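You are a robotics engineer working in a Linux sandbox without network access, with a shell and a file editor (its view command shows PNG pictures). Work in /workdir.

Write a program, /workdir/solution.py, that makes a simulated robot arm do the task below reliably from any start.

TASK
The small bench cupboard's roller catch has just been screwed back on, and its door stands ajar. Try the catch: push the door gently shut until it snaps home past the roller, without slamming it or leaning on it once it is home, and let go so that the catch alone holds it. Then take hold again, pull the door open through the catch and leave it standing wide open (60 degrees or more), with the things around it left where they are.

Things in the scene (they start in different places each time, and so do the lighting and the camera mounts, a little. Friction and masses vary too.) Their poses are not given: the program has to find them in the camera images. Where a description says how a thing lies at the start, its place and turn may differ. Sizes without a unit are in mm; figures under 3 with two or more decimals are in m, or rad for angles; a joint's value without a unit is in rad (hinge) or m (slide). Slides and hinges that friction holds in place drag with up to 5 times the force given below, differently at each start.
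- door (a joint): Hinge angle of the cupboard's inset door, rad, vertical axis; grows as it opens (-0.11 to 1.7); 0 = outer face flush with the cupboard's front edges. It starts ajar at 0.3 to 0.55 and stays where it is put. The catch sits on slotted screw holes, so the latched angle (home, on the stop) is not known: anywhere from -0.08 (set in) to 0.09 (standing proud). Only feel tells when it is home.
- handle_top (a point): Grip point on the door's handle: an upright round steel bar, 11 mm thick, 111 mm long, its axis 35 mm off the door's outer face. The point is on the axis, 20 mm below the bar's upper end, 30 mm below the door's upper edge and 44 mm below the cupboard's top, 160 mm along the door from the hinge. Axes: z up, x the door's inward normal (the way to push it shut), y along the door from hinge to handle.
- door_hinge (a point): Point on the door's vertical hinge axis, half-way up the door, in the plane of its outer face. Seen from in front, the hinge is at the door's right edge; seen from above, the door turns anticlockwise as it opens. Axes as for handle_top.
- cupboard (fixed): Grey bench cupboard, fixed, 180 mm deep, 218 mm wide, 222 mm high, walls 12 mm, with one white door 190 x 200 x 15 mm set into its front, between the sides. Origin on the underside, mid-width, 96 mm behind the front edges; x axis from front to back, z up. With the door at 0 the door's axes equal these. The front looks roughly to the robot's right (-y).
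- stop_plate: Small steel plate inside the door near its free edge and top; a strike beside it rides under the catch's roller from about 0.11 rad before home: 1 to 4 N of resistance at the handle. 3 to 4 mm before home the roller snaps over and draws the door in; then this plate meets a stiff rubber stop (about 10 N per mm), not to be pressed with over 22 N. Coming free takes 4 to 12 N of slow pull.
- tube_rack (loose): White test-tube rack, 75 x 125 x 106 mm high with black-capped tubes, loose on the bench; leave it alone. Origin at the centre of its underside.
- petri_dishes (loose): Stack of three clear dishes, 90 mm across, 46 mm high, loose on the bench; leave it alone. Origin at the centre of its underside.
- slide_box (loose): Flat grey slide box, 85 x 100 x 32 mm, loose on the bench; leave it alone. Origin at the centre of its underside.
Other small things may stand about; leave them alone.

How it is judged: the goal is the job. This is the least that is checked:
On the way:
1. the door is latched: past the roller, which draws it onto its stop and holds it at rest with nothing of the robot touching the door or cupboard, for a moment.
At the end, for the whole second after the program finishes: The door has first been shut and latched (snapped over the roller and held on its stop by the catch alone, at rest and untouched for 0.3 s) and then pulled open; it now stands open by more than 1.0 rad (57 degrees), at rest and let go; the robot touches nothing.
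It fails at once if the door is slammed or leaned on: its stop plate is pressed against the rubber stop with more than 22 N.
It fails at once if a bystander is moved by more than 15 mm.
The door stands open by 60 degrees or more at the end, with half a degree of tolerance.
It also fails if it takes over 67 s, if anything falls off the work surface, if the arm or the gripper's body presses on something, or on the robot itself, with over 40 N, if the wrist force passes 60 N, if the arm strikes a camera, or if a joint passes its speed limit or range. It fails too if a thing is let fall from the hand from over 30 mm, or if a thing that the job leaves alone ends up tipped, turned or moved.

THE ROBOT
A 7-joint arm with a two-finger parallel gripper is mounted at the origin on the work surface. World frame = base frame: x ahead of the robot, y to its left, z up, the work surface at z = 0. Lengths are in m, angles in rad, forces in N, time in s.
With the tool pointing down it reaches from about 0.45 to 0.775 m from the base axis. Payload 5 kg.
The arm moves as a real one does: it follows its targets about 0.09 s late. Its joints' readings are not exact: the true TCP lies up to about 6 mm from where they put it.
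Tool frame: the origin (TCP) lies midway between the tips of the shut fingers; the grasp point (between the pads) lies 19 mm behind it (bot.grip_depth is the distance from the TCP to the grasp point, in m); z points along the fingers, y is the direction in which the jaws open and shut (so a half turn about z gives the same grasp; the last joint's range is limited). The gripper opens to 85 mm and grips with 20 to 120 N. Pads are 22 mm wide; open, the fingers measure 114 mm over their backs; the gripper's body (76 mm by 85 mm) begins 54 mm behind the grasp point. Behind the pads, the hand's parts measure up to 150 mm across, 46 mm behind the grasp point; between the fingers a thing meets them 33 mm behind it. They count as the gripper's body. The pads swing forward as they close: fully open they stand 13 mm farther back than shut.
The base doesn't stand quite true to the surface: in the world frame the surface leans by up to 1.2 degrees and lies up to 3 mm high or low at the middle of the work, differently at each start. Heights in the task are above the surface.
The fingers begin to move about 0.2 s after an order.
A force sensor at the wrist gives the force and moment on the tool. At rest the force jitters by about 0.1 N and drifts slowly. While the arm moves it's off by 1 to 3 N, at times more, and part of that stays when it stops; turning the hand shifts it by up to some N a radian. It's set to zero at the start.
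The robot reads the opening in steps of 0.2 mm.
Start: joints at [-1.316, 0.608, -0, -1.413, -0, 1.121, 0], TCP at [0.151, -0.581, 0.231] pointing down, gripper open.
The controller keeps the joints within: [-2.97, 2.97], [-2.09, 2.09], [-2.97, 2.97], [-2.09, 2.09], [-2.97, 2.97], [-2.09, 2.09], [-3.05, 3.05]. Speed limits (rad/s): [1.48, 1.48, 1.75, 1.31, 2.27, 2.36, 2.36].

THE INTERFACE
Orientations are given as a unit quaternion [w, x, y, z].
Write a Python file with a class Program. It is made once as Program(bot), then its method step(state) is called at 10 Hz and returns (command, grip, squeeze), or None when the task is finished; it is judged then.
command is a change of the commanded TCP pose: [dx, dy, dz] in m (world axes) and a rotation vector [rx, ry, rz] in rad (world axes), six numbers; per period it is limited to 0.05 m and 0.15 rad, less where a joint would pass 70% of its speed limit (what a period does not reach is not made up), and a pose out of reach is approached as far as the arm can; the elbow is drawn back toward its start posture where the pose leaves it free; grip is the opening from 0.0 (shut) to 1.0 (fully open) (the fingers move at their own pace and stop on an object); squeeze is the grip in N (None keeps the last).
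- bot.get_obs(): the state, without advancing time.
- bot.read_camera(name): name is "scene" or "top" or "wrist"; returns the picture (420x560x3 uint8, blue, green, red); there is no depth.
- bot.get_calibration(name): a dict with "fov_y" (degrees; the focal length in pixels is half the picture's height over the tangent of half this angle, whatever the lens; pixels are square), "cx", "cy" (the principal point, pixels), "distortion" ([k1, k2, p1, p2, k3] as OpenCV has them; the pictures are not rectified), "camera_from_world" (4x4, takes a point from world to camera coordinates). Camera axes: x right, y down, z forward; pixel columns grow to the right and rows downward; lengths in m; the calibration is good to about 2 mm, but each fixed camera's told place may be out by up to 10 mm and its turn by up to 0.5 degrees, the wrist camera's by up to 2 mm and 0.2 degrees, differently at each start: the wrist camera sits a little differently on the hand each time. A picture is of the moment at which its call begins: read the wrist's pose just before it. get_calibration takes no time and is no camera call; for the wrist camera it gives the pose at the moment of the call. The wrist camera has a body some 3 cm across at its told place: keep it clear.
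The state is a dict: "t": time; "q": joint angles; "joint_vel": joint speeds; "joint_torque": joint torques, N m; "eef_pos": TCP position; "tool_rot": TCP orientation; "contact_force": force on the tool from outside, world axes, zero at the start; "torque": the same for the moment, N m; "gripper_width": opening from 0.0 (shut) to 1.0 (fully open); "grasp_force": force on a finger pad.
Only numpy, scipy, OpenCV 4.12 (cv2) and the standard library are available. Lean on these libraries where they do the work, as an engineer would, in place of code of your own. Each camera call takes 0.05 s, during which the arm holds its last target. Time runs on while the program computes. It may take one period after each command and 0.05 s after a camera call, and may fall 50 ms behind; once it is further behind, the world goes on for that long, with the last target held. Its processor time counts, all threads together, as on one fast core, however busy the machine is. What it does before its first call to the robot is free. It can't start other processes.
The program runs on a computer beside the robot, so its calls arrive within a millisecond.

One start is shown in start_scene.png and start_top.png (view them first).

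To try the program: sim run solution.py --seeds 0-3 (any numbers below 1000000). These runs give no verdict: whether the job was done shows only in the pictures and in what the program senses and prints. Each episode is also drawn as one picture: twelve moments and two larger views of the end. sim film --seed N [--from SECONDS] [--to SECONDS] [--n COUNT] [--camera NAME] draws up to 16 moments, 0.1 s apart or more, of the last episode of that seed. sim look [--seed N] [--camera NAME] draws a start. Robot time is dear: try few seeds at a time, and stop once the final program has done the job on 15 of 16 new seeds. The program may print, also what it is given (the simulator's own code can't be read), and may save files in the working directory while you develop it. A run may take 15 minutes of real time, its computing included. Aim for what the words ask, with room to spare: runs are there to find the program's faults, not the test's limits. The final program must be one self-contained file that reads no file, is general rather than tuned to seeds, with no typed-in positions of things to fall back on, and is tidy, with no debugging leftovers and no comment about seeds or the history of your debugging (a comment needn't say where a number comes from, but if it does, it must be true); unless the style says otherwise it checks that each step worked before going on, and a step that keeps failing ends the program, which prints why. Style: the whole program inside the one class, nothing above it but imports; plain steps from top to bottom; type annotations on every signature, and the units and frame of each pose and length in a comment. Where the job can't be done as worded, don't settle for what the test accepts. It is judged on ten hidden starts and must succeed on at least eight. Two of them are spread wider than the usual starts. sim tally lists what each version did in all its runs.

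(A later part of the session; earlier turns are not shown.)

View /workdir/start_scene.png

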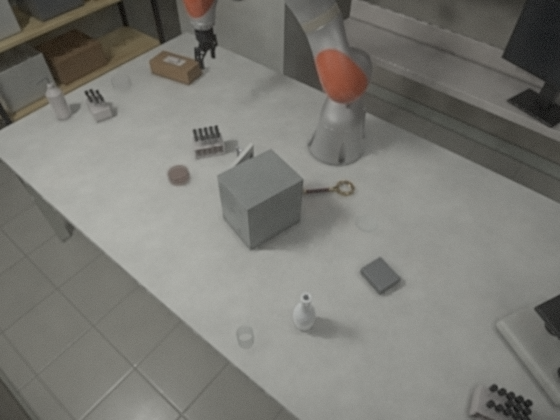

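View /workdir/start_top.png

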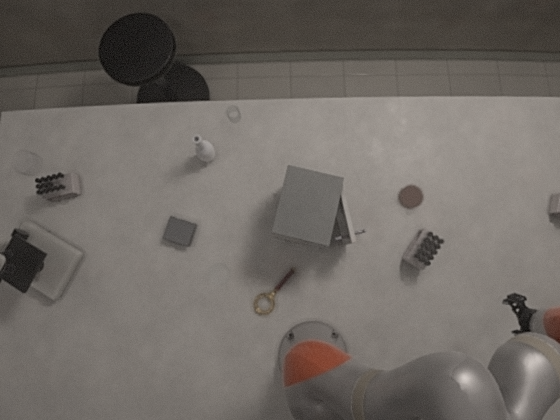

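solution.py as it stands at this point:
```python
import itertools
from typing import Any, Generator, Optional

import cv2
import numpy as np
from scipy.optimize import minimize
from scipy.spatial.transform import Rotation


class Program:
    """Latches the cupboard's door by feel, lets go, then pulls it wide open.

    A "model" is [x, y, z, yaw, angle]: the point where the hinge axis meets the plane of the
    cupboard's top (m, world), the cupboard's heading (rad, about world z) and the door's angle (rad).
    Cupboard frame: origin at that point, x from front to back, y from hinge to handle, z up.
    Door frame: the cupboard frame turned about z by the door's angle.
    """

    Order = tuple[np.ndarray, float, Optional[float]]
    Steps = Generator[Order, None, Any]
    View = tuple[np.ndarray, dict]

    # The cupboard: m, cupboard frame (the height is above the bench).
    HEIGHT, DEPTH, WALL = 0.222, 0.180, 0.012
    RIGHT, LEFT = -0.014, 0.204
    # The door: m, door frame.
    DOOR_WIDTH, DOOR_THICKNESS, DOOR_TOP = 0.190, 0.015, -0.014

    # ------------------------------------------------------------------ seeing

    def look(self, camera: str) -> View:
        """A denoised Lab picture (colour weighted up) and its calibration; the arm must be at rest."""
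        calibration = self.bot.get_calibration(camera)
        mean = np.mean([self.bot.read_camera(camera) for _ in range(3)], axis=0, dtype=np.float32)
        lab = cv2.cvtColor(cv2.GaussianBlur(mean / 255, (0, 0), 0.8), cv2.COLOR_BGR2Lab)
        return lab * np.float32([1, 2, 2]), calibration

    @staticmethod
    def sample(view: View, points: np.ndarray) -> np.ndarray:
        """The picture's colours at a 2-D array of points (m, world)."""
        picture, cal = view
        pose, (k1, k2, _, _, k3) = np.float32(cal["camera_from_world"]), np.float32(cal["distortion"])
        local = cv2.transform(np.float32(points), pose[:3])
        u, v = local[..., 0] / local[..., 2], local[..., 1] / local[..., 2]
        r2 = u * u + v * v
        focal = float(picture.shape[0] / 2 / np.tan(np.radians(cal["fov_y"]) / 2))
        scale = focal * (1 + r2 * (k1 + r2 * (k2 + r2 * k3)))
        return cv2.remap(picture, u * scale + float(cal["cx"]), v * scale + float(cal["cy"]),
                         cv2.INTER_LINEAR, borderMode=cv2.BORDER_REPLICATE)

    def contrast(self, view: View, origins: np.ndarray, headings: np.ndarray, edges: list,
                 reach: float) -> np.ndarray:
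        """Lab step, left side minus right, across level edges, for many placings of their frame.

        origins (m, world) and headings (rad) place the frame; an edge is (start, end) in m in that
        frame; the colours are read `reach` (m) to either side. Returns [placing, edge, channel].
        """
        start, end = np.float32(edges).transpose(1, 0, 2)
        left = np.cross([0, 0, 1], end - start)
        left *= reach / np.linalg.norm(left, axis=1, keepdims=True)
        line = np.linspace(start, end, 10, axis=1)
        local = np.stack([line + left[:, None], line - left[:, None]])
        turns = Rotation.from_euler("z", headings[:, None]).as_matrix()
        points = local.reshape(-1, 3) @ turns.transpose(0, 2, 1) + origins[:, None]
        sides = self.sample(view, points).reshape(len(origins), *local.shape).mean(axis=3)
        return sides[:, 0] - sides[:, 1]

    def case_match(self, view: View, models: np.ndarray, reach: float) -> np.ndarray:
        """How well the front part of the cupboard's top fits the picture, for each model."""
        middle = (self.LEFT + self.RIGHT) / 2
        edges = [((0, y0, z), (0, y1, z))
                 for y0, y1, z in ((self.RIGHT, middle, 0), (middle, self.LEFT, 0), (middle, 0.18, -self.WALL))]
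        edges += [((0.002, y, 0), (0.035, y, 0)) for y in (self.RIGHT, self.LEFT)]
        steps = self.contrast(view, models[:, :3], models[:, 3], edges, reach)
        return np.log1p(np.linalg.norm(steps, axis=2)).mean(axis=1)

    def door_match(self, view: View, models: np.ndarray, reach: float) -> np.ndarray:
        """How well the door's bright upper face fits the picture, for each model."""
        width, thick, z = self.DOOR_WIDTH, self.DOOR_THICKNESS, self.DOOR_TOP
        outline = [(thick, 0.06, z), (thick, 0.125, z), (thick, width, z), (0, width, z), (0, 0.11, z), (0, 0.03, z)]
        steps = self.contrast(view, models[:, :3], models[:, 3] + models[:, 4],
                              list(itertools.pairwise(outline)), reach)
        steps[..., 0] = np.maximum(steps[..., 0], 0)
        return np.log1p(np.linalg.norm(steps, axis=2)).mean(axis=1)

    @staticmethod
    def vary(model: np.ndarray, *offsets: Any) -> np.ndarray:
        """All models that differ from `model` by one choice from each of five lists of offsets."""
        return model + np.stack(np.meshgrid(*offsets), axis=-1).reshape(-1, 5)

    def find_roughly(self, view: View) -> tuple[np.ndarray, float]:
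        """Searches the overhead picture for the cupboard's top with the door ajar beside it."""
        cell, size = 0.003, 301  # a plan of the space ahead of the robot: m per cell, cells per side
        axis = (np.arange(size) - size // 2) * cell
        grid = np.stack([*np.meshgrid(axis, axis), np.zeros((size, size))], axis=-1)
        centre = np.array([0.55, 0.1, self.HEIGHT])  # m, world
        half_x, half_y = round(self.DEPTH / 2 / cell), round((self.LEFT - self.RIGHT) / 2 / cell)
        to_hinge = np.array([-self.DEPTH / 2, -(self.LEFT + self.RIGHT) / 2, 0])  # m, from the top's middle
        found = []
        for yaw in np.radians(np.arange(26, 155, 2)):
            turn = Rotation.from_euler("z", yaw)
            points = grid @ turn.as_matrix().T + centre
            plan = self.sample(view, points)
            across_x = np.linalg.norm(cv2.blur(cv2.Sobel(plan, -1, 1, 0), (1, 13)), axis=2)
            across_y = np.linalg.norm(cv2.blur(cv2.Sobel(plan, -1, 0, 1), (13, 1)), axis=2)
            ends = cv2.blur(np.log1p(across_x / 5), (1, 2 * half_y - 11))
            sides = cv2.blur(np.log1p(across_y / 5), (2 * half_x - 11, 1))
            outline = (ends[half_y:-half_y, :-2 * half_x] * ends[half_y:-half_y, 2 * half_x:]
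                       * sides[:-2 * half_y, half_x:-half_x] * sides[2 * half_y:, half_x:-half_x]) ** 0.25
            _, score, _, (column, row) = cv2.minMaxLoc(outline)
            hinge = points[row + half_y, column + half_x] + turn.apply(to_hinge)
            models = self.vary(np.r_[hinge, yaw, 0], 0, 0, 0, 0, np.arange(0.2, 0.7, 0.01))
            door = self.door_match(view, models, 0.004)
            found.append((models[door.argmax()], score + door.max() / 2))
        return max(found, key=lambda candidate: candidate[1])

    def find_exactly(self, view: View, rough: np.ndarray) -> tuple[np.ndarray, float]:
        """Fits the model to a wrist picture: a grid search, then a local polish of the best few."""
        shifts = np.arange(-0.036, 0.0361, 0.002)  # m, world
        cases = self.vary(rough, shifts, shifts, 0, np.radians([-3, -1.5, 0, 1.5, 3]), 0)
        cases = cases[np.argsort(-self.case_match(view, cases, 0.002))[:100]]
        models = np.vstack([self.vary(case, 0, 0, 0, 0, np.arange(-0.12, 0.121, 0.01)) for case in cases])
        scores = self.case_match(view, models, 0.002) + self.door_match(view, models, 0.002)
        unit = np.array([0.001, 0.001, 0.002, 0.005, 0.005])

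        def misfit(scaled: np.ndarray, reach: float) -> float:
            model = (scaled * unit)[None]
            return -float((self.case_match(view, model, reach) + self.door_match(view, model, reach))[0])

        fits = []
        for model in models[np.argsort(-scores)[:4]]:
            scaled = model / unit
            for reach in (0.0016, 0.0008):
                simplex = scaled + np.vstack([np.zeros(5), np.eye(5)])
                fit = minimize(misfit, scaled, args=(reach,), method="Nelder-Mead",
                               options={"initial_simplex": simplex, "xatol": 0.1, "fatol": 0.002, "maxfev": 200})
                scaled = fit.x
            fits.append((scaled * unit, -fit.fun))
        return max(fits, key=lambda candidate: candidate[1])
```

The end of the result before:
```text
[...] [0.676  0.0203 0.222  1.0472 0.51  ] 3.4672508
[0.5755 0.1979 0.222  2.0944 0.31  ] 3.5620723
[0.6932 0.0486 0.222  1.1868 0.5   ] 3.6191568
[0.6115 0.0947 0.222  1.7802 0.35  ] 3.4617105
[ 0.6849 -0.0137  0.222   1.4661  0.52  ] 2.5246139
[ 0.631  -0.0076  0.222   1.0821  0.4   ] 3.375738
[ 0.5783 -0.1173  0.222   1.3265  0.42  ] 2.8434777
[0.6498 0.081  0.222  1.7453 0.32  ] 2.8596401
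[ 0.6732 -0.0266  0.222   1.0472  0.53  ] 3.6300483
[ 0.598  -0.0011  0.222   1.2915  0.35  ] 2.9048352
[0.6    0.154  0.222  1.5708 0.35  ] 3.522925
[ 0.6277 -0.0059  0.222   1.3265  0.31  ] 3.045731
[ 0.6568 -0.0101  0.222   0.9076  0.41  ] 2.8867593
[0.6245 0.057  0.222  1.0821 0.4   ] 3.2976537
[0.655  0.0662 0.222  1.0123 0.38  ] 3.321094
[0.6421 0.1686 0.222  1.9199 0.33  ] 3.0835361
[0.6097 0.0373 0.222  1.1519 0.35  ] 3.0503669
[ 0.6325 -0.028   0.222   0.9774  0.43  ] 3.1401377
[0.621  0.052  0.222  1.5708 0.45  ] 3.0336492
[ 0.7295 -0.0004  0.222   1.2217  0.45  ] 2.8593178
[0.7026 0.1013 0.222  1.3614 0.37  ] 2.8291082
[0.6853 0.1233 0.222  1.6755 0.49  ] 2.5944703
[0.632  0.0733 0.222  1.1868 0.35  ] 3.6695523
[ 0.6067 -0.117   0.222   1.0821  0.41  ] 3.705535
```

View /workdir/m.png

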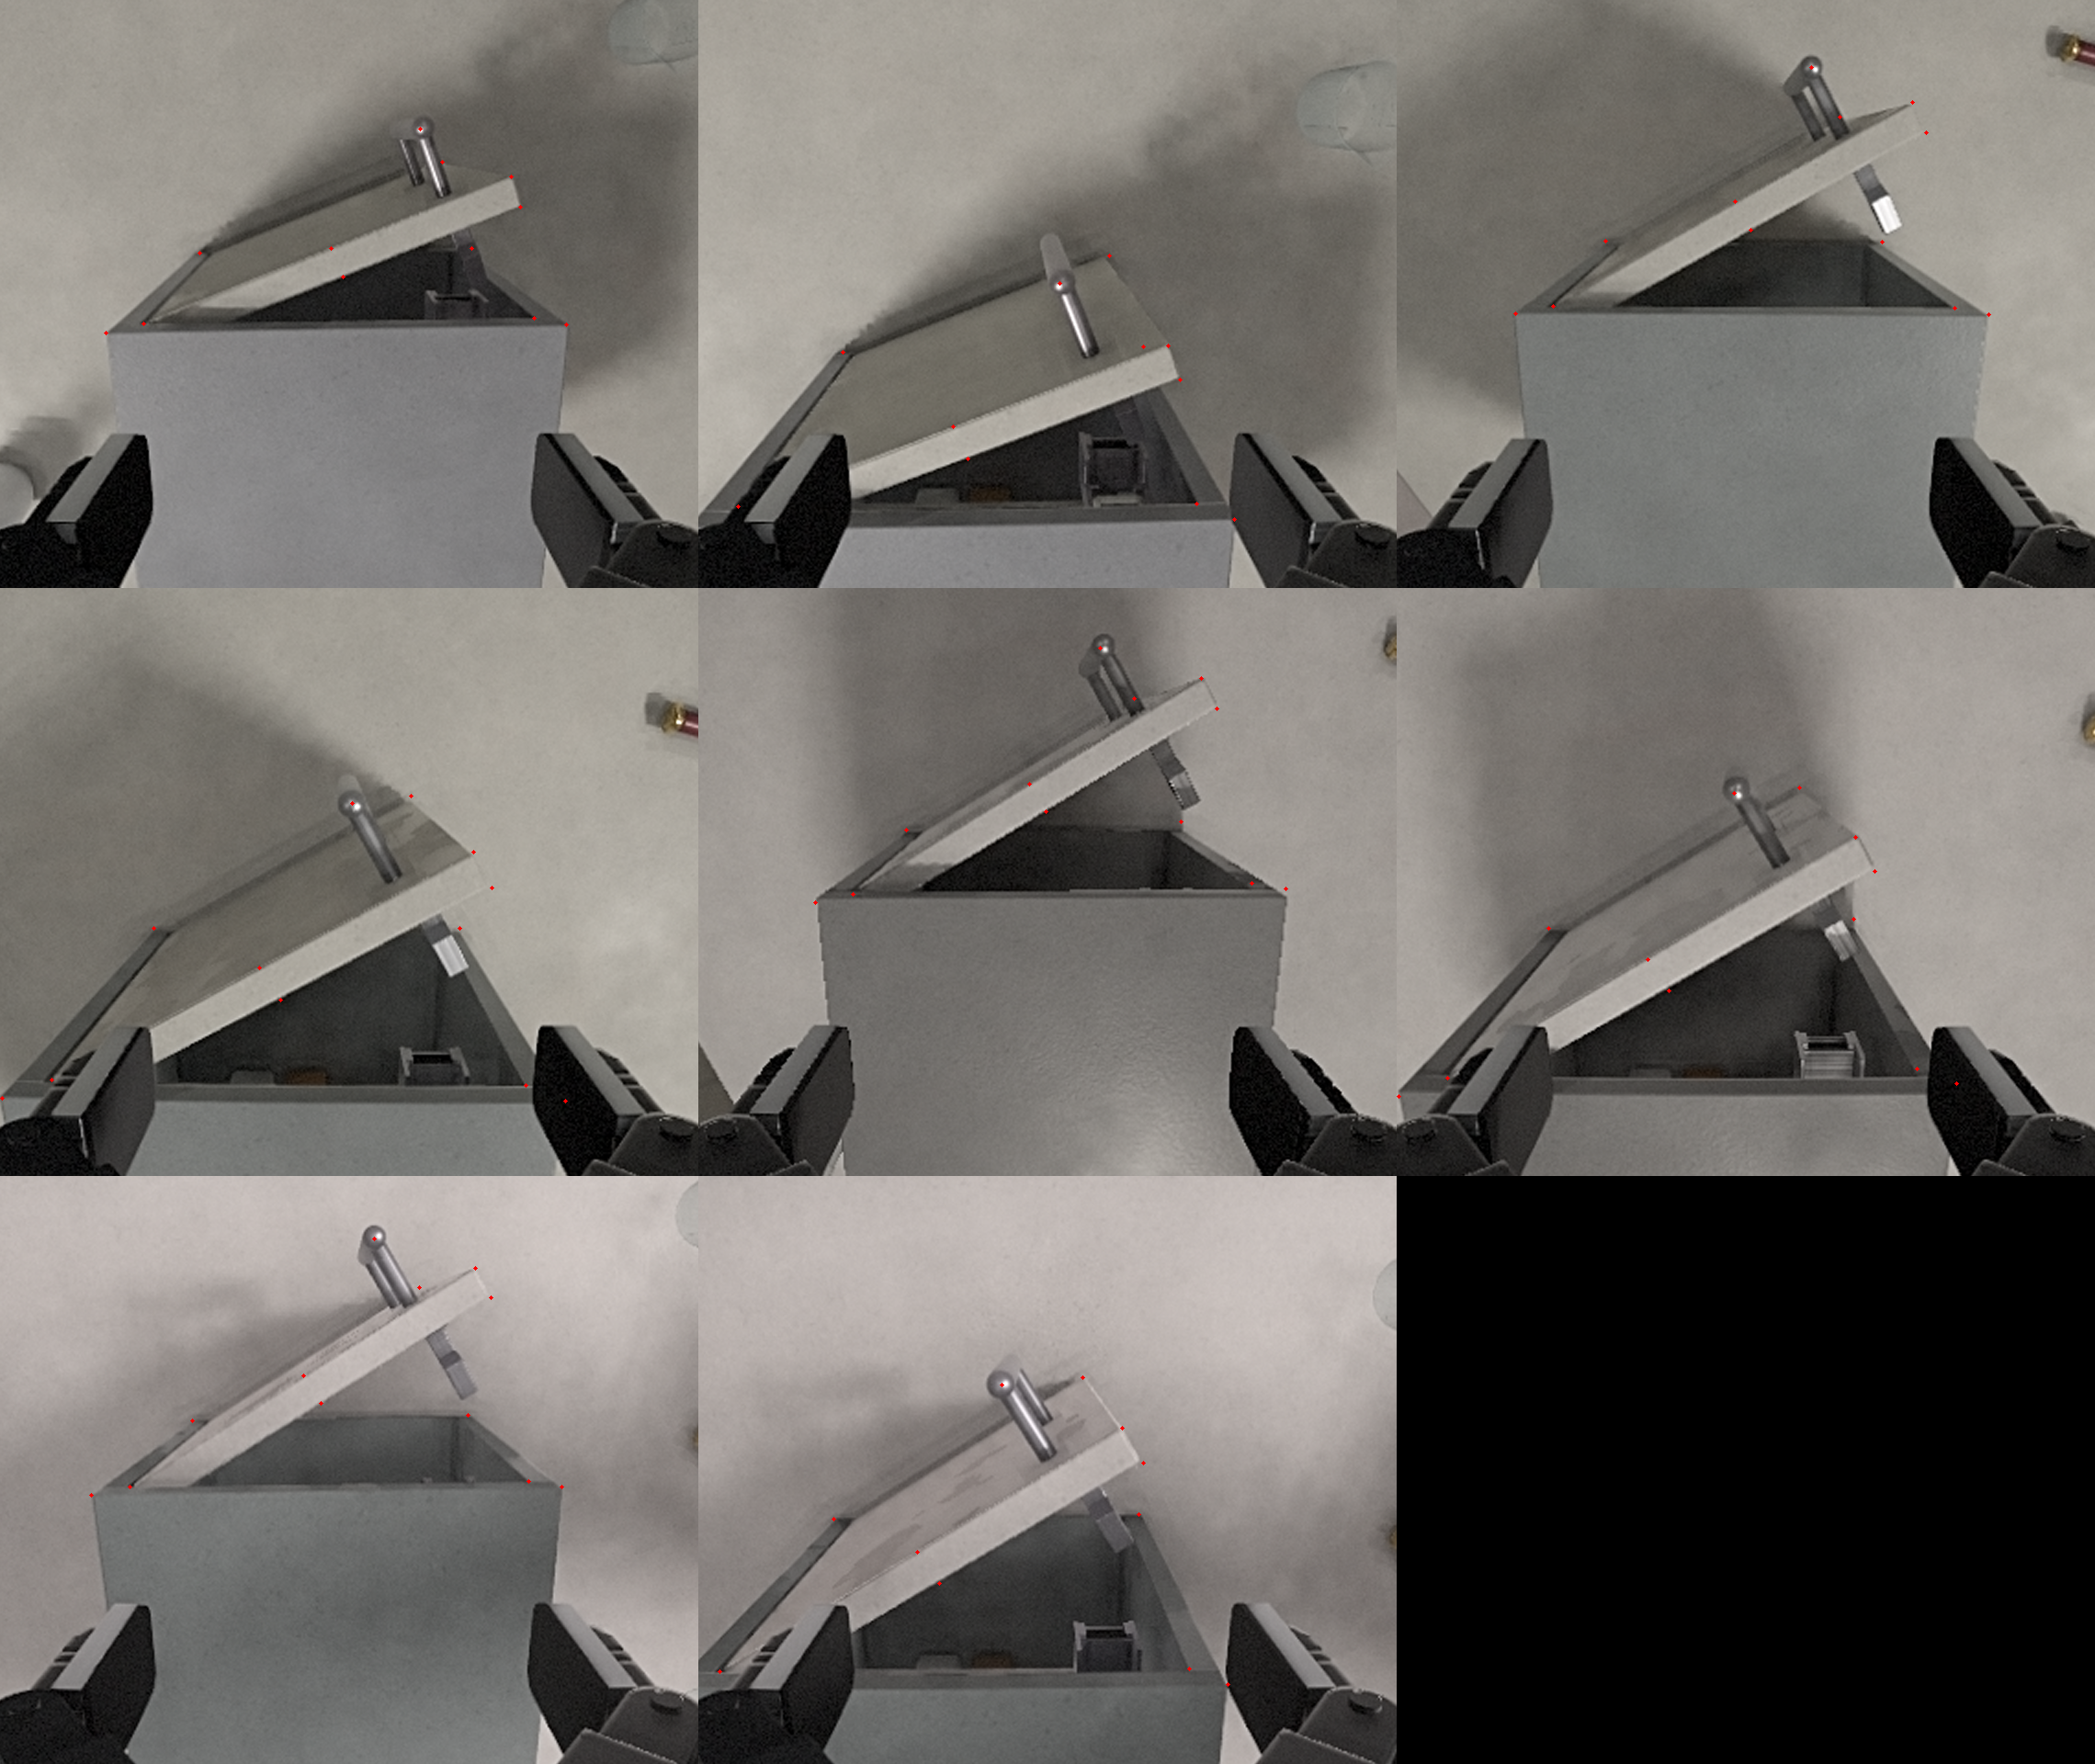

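```bash
cd /workdir; python3 - <<'E'
s=open('solution.py').read()
i=s.index('    def find_exactly')
s=s[:i]+'''    def find_exactly(self, view: View, rough: np.ndarray) -> tuple[np.ndarray, float]:
        """Fits the model to a wrist picture: a grid search, then a fine search around its best."""
        shifts = np.arange(-0.036, 0.0361, 0.002)  # m, world
        cases = self.vary(rough, shifts, shifts, 0, np.radians([-3, -1.5, 0, 1.5, 3]), 0)
        cases = cases[np.argsort(-self.case_match(view, cases, 0.002))[:100]]
        models = np.vstack([self.vary(case, 0, 0, 0, 0, np.arange(-0.12, 0.121, 0.01)) for case in cases])
        best = models[np.argmax(self.case_match(view, models, 0.002) + self.door_match(view, models, 0.002))]
        span = np.array([0.008, 0.008, 0.012, 0.05, 0.07])  # m and rad, as the model
        fit = differential_evolution(
            lambda trial: -self.case_match(view, trial.T, 0.001) - self.door_match(view, trial.T, 0.001),
            list(zip(best - span, best + span)), strategy="rand1bin", popsize=30, maxiter=100, tol=0.003,
            mutation=(0.3, 0.7), recombination=0.9, rng=0, polish=False, updating="deferred", vectorized=True)
        return fit.x, -float(fit.fun)
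'''
s=s.replace('import minimize','import differential_evolution')
s=s.replace('''        middle = (self.LEFT + self.RIGHT) / 2
        edges = [((0, y0, z), (0, y1, z))
                 for y0, y1, z in ((self.RIGHT, middle, 0), (middle, self.LEFT, 0), (middle, 0.18, -self.WALL))]
''','''        edges = [((0, y0, 0), (0, y1, 0)) for y0, y1 in itertools.pairwise(np.linspace(self.RIGHT, self.LEFT, 4))]
        edges += [((0, 0.07, -self.WALL), (0, 0.18, -self.WALL))]
''')
open('solution.py','w').write(s)
E
sed -i 's/^    c=pickle.load(open(sorted(glob.glob(.d\/s/    sys.exit()\n&/' vt.py; OMP_NUM_THREADS=1 python3 vt.py
```

View /workdir/m.png

```text
[0.5869 0.1216 0.222  1.8151 0.35  ] 3.4348717 0.88372438
    [0.5835 0.1252 0.2212 1.798  0.3671] 5.623592376708984 [-0.0033  0.0037 -0.0008 -0.0172  0.0171] 0.274943344
[0.676  0.0203 0.222  1.0472 0.51  ] 3.4647954 0.6309386790000002
    [0.6668 0.0182 0.2277 1.0429 0.5184] 4.660890579223633 [-0.0093 -0.0021  0.0057 -0.0043  0.0084] 0.2596636269999997
[0.6938 0.0581 0.222  1.1868 0.55  ] 3.4973385 0.702234062
    [0.6873 0.0572 0.224  1.2058 0.5293] 4.995731353759766 [-0.0065 -0.0008  0.002   0.019  -0.0207] 0.3087888539999999
[0.5661 0.2201 0.222  2.0944 0.31  ] 3.6568604 0.79010852
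    [0.5954 0.2455 0.2154 2.1178 0.3092] 4.43739128112793 [ 0.0293  0.0254 -0.0066  0.0234 -0.0008] 0.35392317600000034
[0.6877 0.0131 0.222  1.4661 0.55  ] 2.5605125 0.7863445930000008
    [0.6939 0.0094 0.226  1.4854 0.5391] 4.33443546295166 [ 0.0062 -0.0037  0.004   0.0193 -0.0109] 0.3346825510000002
```

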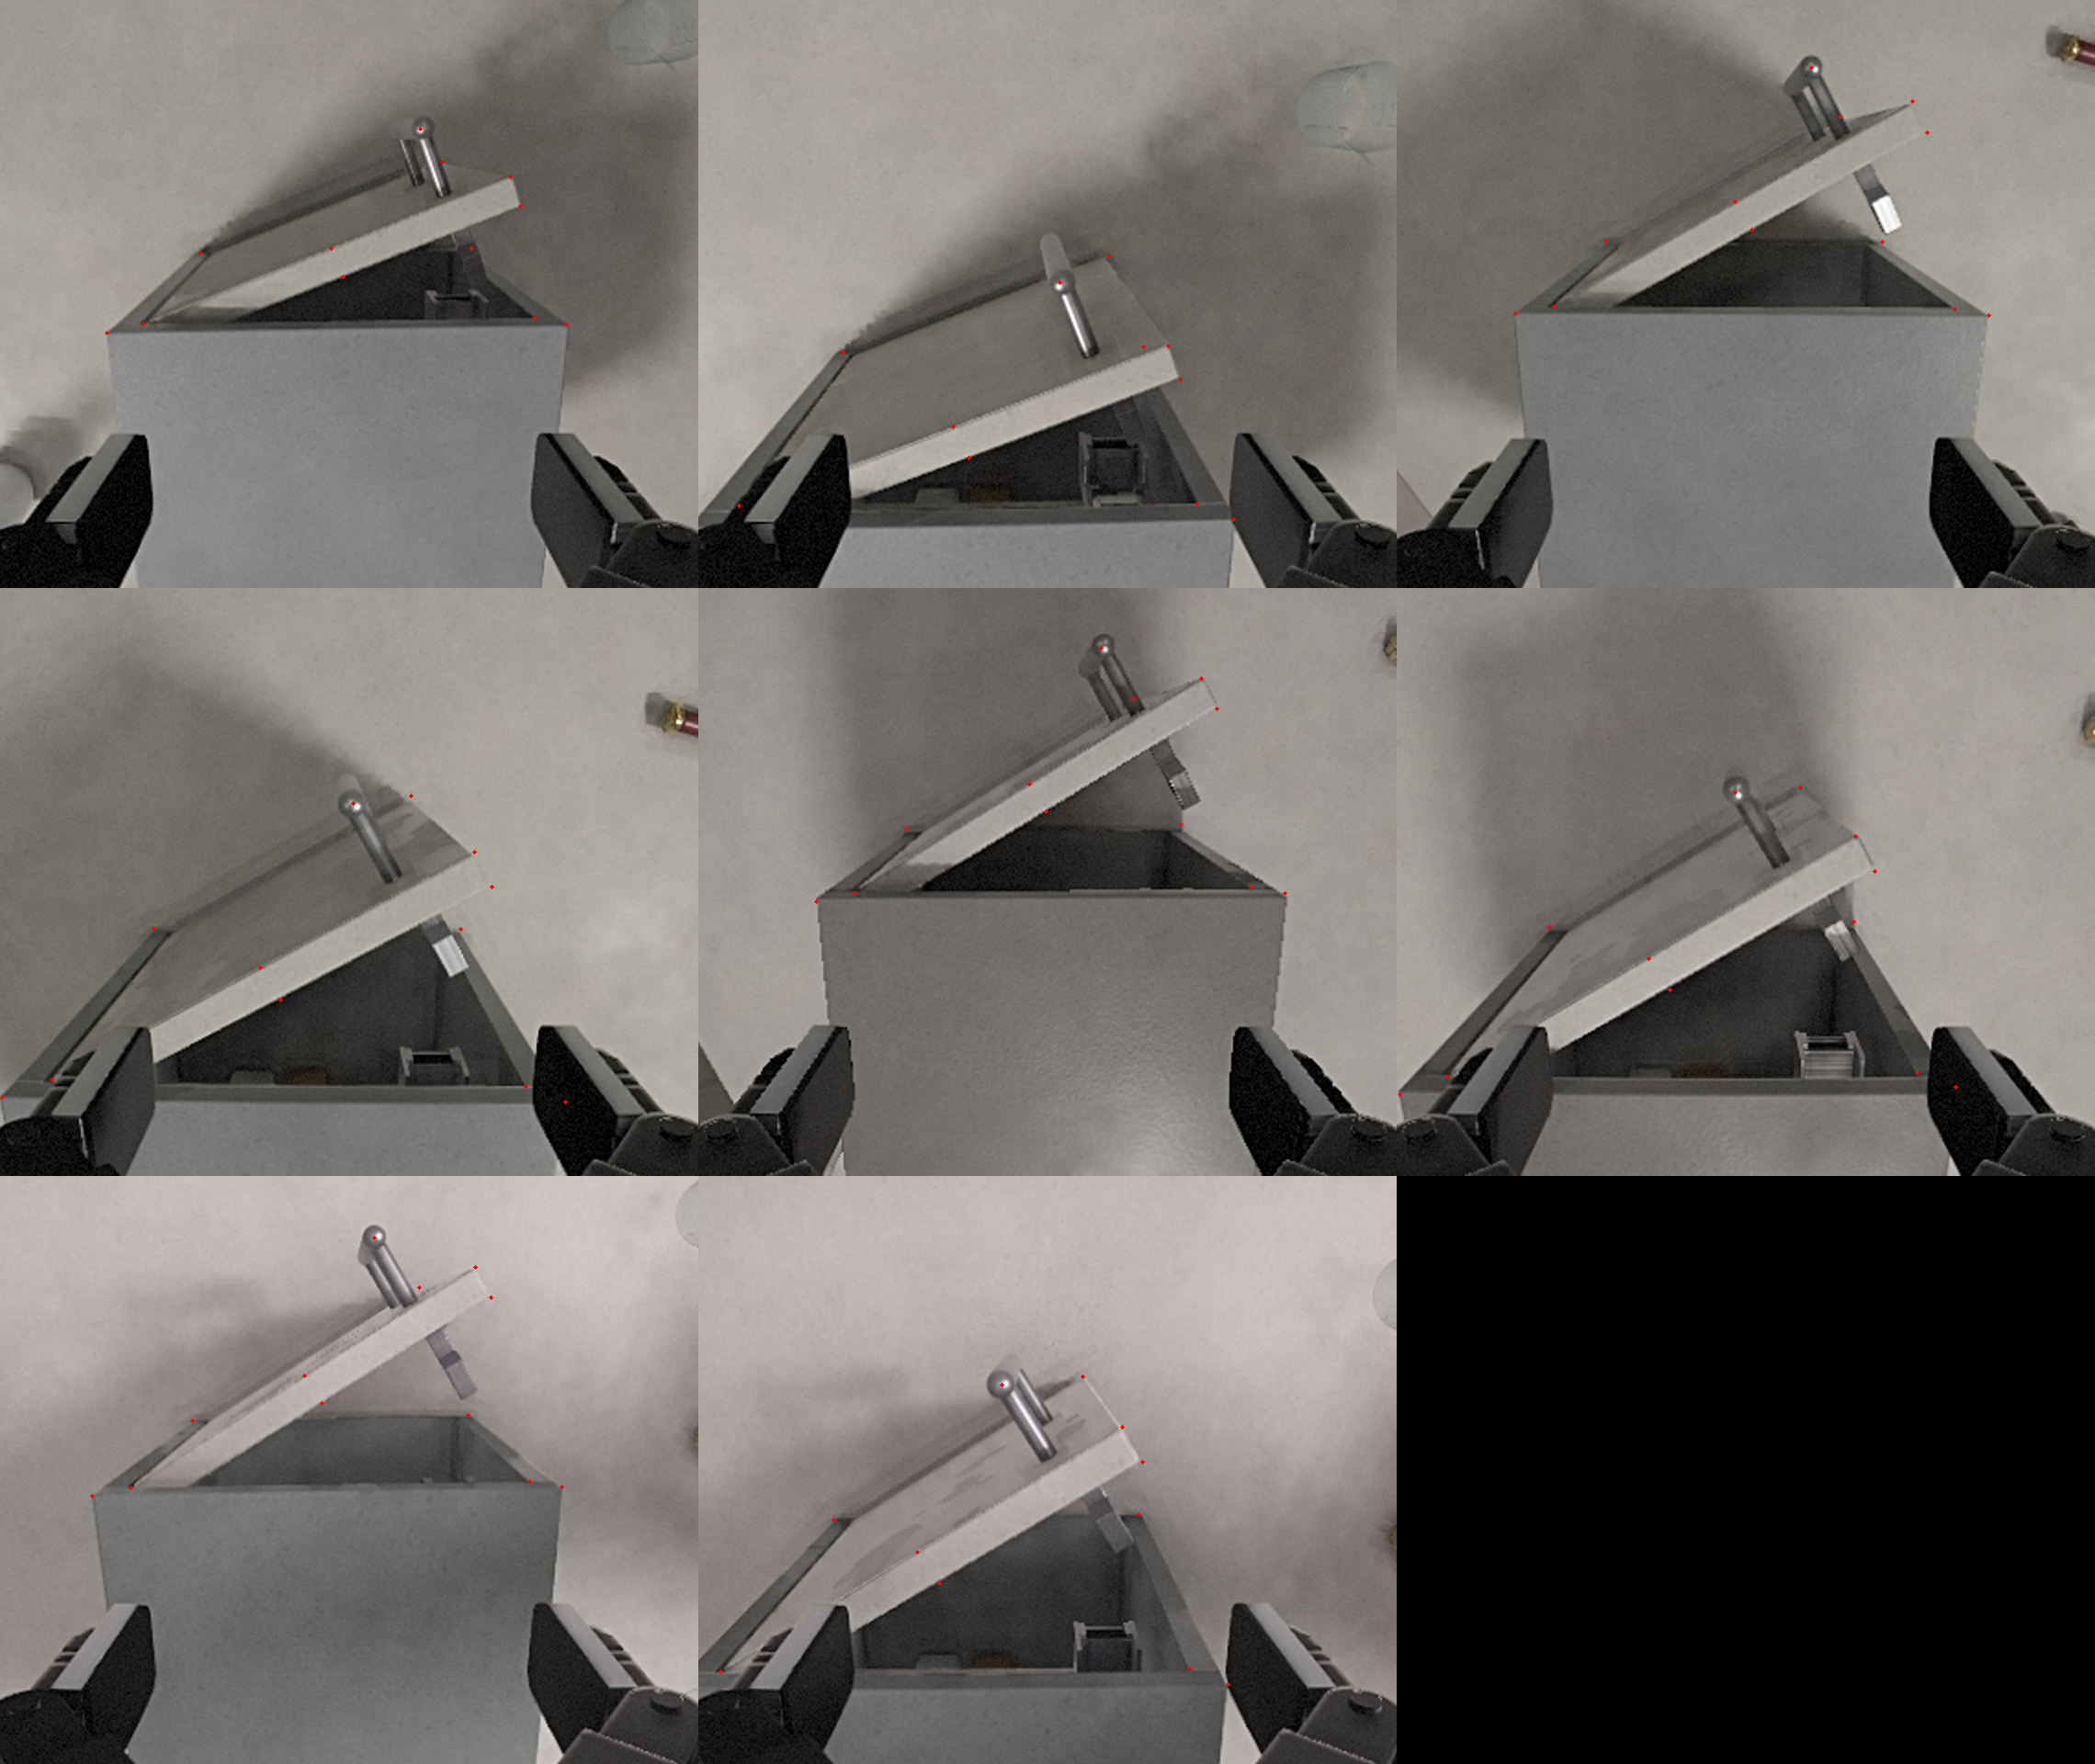

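```bash
cd /workdir; python3 - <<'E'
s=open('solution.py').read()
s=s.replace('''        edges = [((0, y0, 0), (0, y1, 0)) for y0, y1 in itertools.pairwise(np.linspace(self.RIGHT, self.LEFT, 4))]
        edges += [((0, 0.07, -self.WALL), (0, 0.18, -self.WALL))]
''','''        edges = [((0, y0, z), (0, y1, z))
                 for y0, y1 in itertools.pairwise((0.02, 0.105, 0.19)) for z in (0, -self.WALL)]
''')
open('solution.py','w').write(s)
E
OMP_NUM_THREADS=1 python3 vt.py
```

View /workdir/m.png

```text
[0.5869 0.1216 0.222  1.8151 0.35  ] 3.4348717 0.906640956
    [0.5836 0.1251 0.2212 1.7973 0.3666] 5.586032867431641 [-0.0033  0.0035 -0.0008 -0.0178  0.0166] 0.3612596559999999
[0.676  0.0203 0.222  1.0472 0.51  ] 3.4647954 0.8914531460000001
    [0.6678 0.0185 0.2262 1.0472 0.5142] 4.715312957763672 [-0.0083 -0.0019  0.0042  0.      0.0042] 0.28326848999999976
[0.6938 0.0581 0.222  1.1868 0.55  ] 3.4973385 0.6970827920000002
    [0.6874 0.0571 0.2242 1.1998 0.5344] 5.104846954345703 [-0.0063 -0.001   0.0022  0.013  -0.0156] 0.3827463179999997
[0.5661 0.2201 0.222  2.0944 0.31  ] 3.6568604 0.8032276920000001
    [0.5915 0.2228 0.2316 2.0697 0.3544] 4.726817607879639 [ 0.0255  0.0026  0.0096 -0.0247  0.0444] 0.3594723599999998
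[0.6877 0.0131 0.222  1.4661 0.55  ] 2.5605125 0.7652625139999998
    [0.6941 0.0093 0.2258 1.482  0.5412] 4.379723072052002 [ 0.0064 -0.0038  0.0038  0.016  -0.0088] 0.30011396400000034
```

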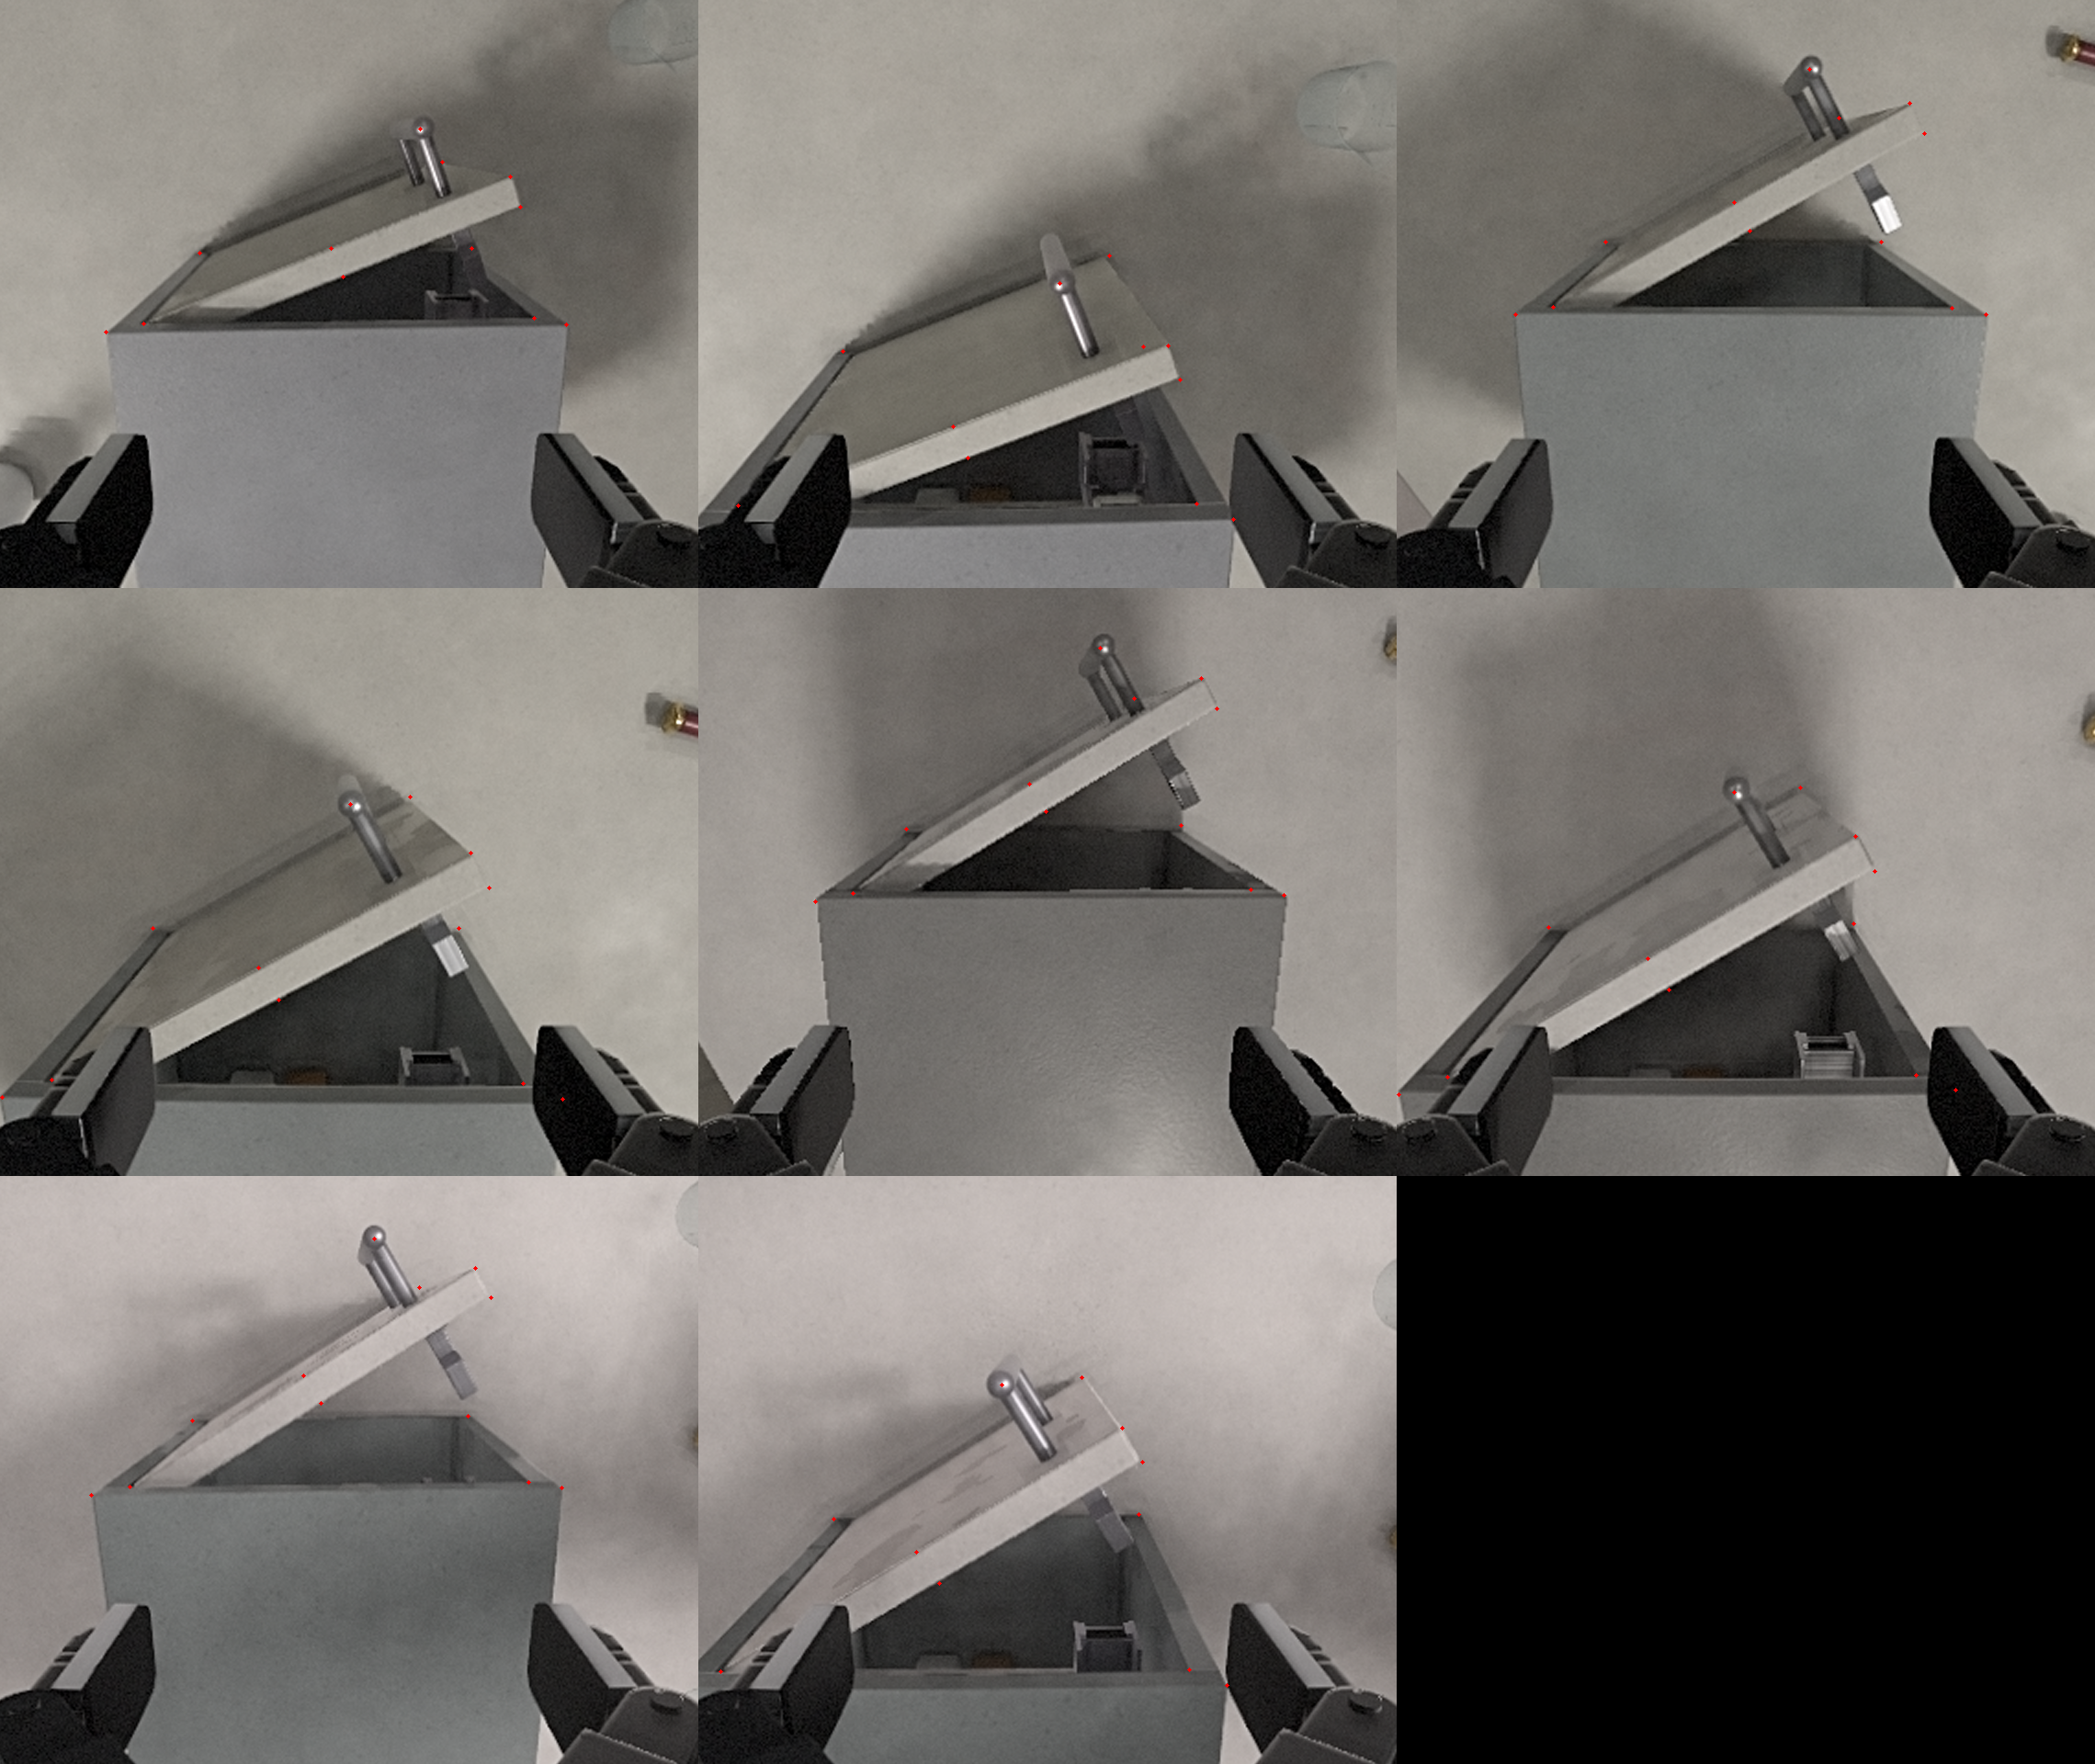

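```bash
cd /workdir; cp solution.py vision_part.py; cat > motion_part.py <<'E'

    # ------------------------------------------------------------------ moving
    HANDLE = np.array([-0.035, 0.160, -0.038])
    def __init__(self, bot):
        self.bot = bot
        self.steps = self.run()
        self.grip = 1.0
        self.give = np.zeros(3)
        self.zero = np.zeros(3)

    def step(self, state):
        self.state = state
        return next(self.steps, None)

    def order(self, position, heading):
        command = np.r_[position - self.position, 0, 0, heading - self.heading]
        self.position, self.heading = position, heading
        return command, self.grip, 40.0

    def wait(self, seconds):
        for _ in range(round(seconds * 10)):
            yield self.order(self.position, self.heading)

    def move(self, position, heading, seconds):
        start, turn = self.position, self.heading
        for u in np.linspace(0, 1, round(seconds * 10) + 1)[1:]:
            share = u * u * (3 - 2 * u)
            yield self.order(start + share * (position - start), turn + share * (heading - turn))

    def grip_pose(self, angle):
        heading = self.model[3] + angle
        p = self.model[:3] + Rotation.from_euler("z", heading).apply(self.HANDLE + self.give)
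        return p - [0, 0, self.bot.grip_depth], heading - np.pi

    def force(self):
        radial = Rotation.from_euler("z", self.model[3] + self.angle).inv().apply(self.state["contact_force"] - self.zero)
        u = np.r_[self.HANDLE[:2], 0] / np.hypot(*self.HANDLE[:2])
        return np.array([radial @ np.cross([0, 0, 1], u), radial @ u, radial[2]])

    def swing(self, d):
        f = self.force()
        u = np.r_[self.HANDLE[:2], 0] / np.hypot(*self.HANDLE[:2])
        self.give = self.give + u * np.clip(f[1] * 2e-5, -4e-4, 4e-4) + np.array([0, 0, np.clip(f[2] * 1e-5, -4e-4, 4e-4)])
        self.angle += d
        return self.order(*self.grip_pose(self.angle))

    def hold(self):
        self.zero = self.state["contact_force"].copy()
        for g in np.linspace(0.26, 0.08, 12):
            self.grip = g
            yield self.swing(0)
        self.grip = 0
        for _ in range(8): yield self.swing(0)

    def run(self):
        self.position = np.array(self.state["eef_pos"])
        x = Rotation.from_quat(self.state["tool_rot"], scalar_first=True).apply([1, 0, 0])
        self.heading = np.arctan2(x[1], x[0])
        rough, s = self.find_roughly(self.look("top")); print(rough, s)
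        yield from self.move(self.position + [0.03, 0.03, 0.12], self.heading, 0.9)
        yield from self.move(rough[:3] + Rotation.from_euler("z", rough[3]).apply([-0.012, 0.095, 0.15]), rough[3] - np.pi, 3)
        yield from self.wait(0.5)
        self.model, s = self.find_exactly(self.look("wrist"), rough); print(self.model, s)
        self.angle = self.model[4]
        p, h = self.grip_pose(self.angle)
        self.grip = 0.45
        yield from self.move(p + [0, 0, 0.08], h, 1.5)
        self.grip = 0.3
        yield from self.move(p, h, 1.5)
        yield from self.wait(0.5)
        yield from self.hold()
        while self.angle > 0.22: yield self.swing(-0.012)
        while self.angle > -0.12 and self.force()[0] < 7: yield self.swing(-0.002)
        for _ in range(4): yield self.swing(0)
        for _ in range(10): yield self.swing(np.clip(self.force()[0] * 2e-4, -.002, .002))
        self.grip = 0.3
        yield from self.wait(1.5)
        yield from self.hold()
        a = self.angle
        while self.angle < a + 0.14: yield self.swing(0.004)
        while self.angle < 1.28: yield self.swing(0.025)
        for _ in range(8): yield self.swing(0)
        self.grip = 0.35
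        yield from self.wait(1.)
        yield from self.move(self.position + [0, 0, 0.09], self.heading, 1.2)
        yield from self.wait(.5)
E
cat vision_part.py motion_part.py > solution.py
cat > wrap.txt <<'E'


import pickle, time
Base = Program
class Program(Base):
    def __init__(s, bot):
        s.log=[]; s.views=[]; Base.__init__(s, bot)
    def look(s, cam):
        v=Base.look(s,cam); s.views.append((cam,v[0].astype('f2'),v[1])); return v
    def step(s, st):
        r = Base.step(s, st)
        if hasattr(s,'angle') and hasattr(s,'model'):
            s.log.append(np.r_[st['t'], s.angle, s.force(), s.give*1000, st['gripper_width']*85, st['grasp_force'], (st['eef_pos']-s.position)*1000, st['q']])
        if r is None:
            pickle.dump(dict(log=np.array(s.log),views=s.views,model=getattr(s,'model',None)), open(f'/workdir/d/L{time.time():.3f}.pkl','wb'))
        return r
E
cat > plot.py <<'E'
import pickle,glob,sys,numpy as np,matplotlib; matplotlib.use('Agg'); import matplotlib.pyplot as P
fs=sorted(glob.glob('d/L*.pkl'))[-int(sys.argv[1]):]
fig,ax=P.subplots(len(fs),3,figsize=(20,3.6*len(fs)),squeeze=False)
for a,f in zip(ax,fs):
    L=pickle.load(open(f,'rb'))['log']
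    a[0].plot(L[:,0],L[:,2:5]);a[0].plot(L[:,0],L[:,1]*10,'k');a[0].grid()
    m=L[:,1]<.25;a[1].plot(L[m,1]*164,L[m,2],'.-');a[1].grid()
    a[2].plot(L[:,0],L[:,6:8]);a[2].plot(L[:,0],L[:,8:10]/10);a[2].set_ylim(-5,6);a[2].grid()
P.tight_layout();P.savefig('m.png',dpi=90)
E
python3 -c "import matplotlib"; cat solution.py wrap.txt > dbg.py; sim run dbg.py --seeds 0-1 && python3 plot.py 2
```

```text
seed 0: ran (44.58 s, 0.47 s of it while the program computed)
  peaks (forces smoothed over 0.04 s; joint_speed as a share of its limit): {'wrist_N': 14.62, 'joint_speed': 0.52}
  printed:
    [0.67603779 0.02030385 0.222      1.04719755 0.51      ] 3.4647954
    [0.66786181 0.01849037 0.22537297 1.04595034 0.51475364] 4.687175750732422
seed 1: ran (39.15 s, 0.85 s of it while the program computed)
  peaks (forces smoothed over 0.04 s; joint_speed as a share of its limit): {'wrist_N': 29.19, 'joint_speed': 0.43}
  printed:
    [0.56608588 0.22013844 0.222      2.0943951  0.31      ] 3.6568604
    [0.5746018  0.2086652  0.22462245 2.08817291 0.33002988] 4.952422142028809
seed 0 drawn, picture: /workdir/pics/film_9_0.png
seed 1 drawn, picture: /workdir/pics/film_9_1.png
2 run
Traceback (most recent call last):
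  File "<string>", line 1, in <module>
    import matplotlib
ModuleNotFoundError: No module named 'matplotlib'
Traceback (most recent call last):
  File "/workdir/plot.py", line 1, in <module>
    import pickle,glob,sys,numpy as np,matplotlib; matplotlib.use('Agg'); import matplotlib.pyplot as P
    ^^^^^^^^^^^^^^^^^^^^^^^^^^^^^^^^^^^^^^^^^^^^^
ModuleNotFoundError: No module named 'matplotlib'
```

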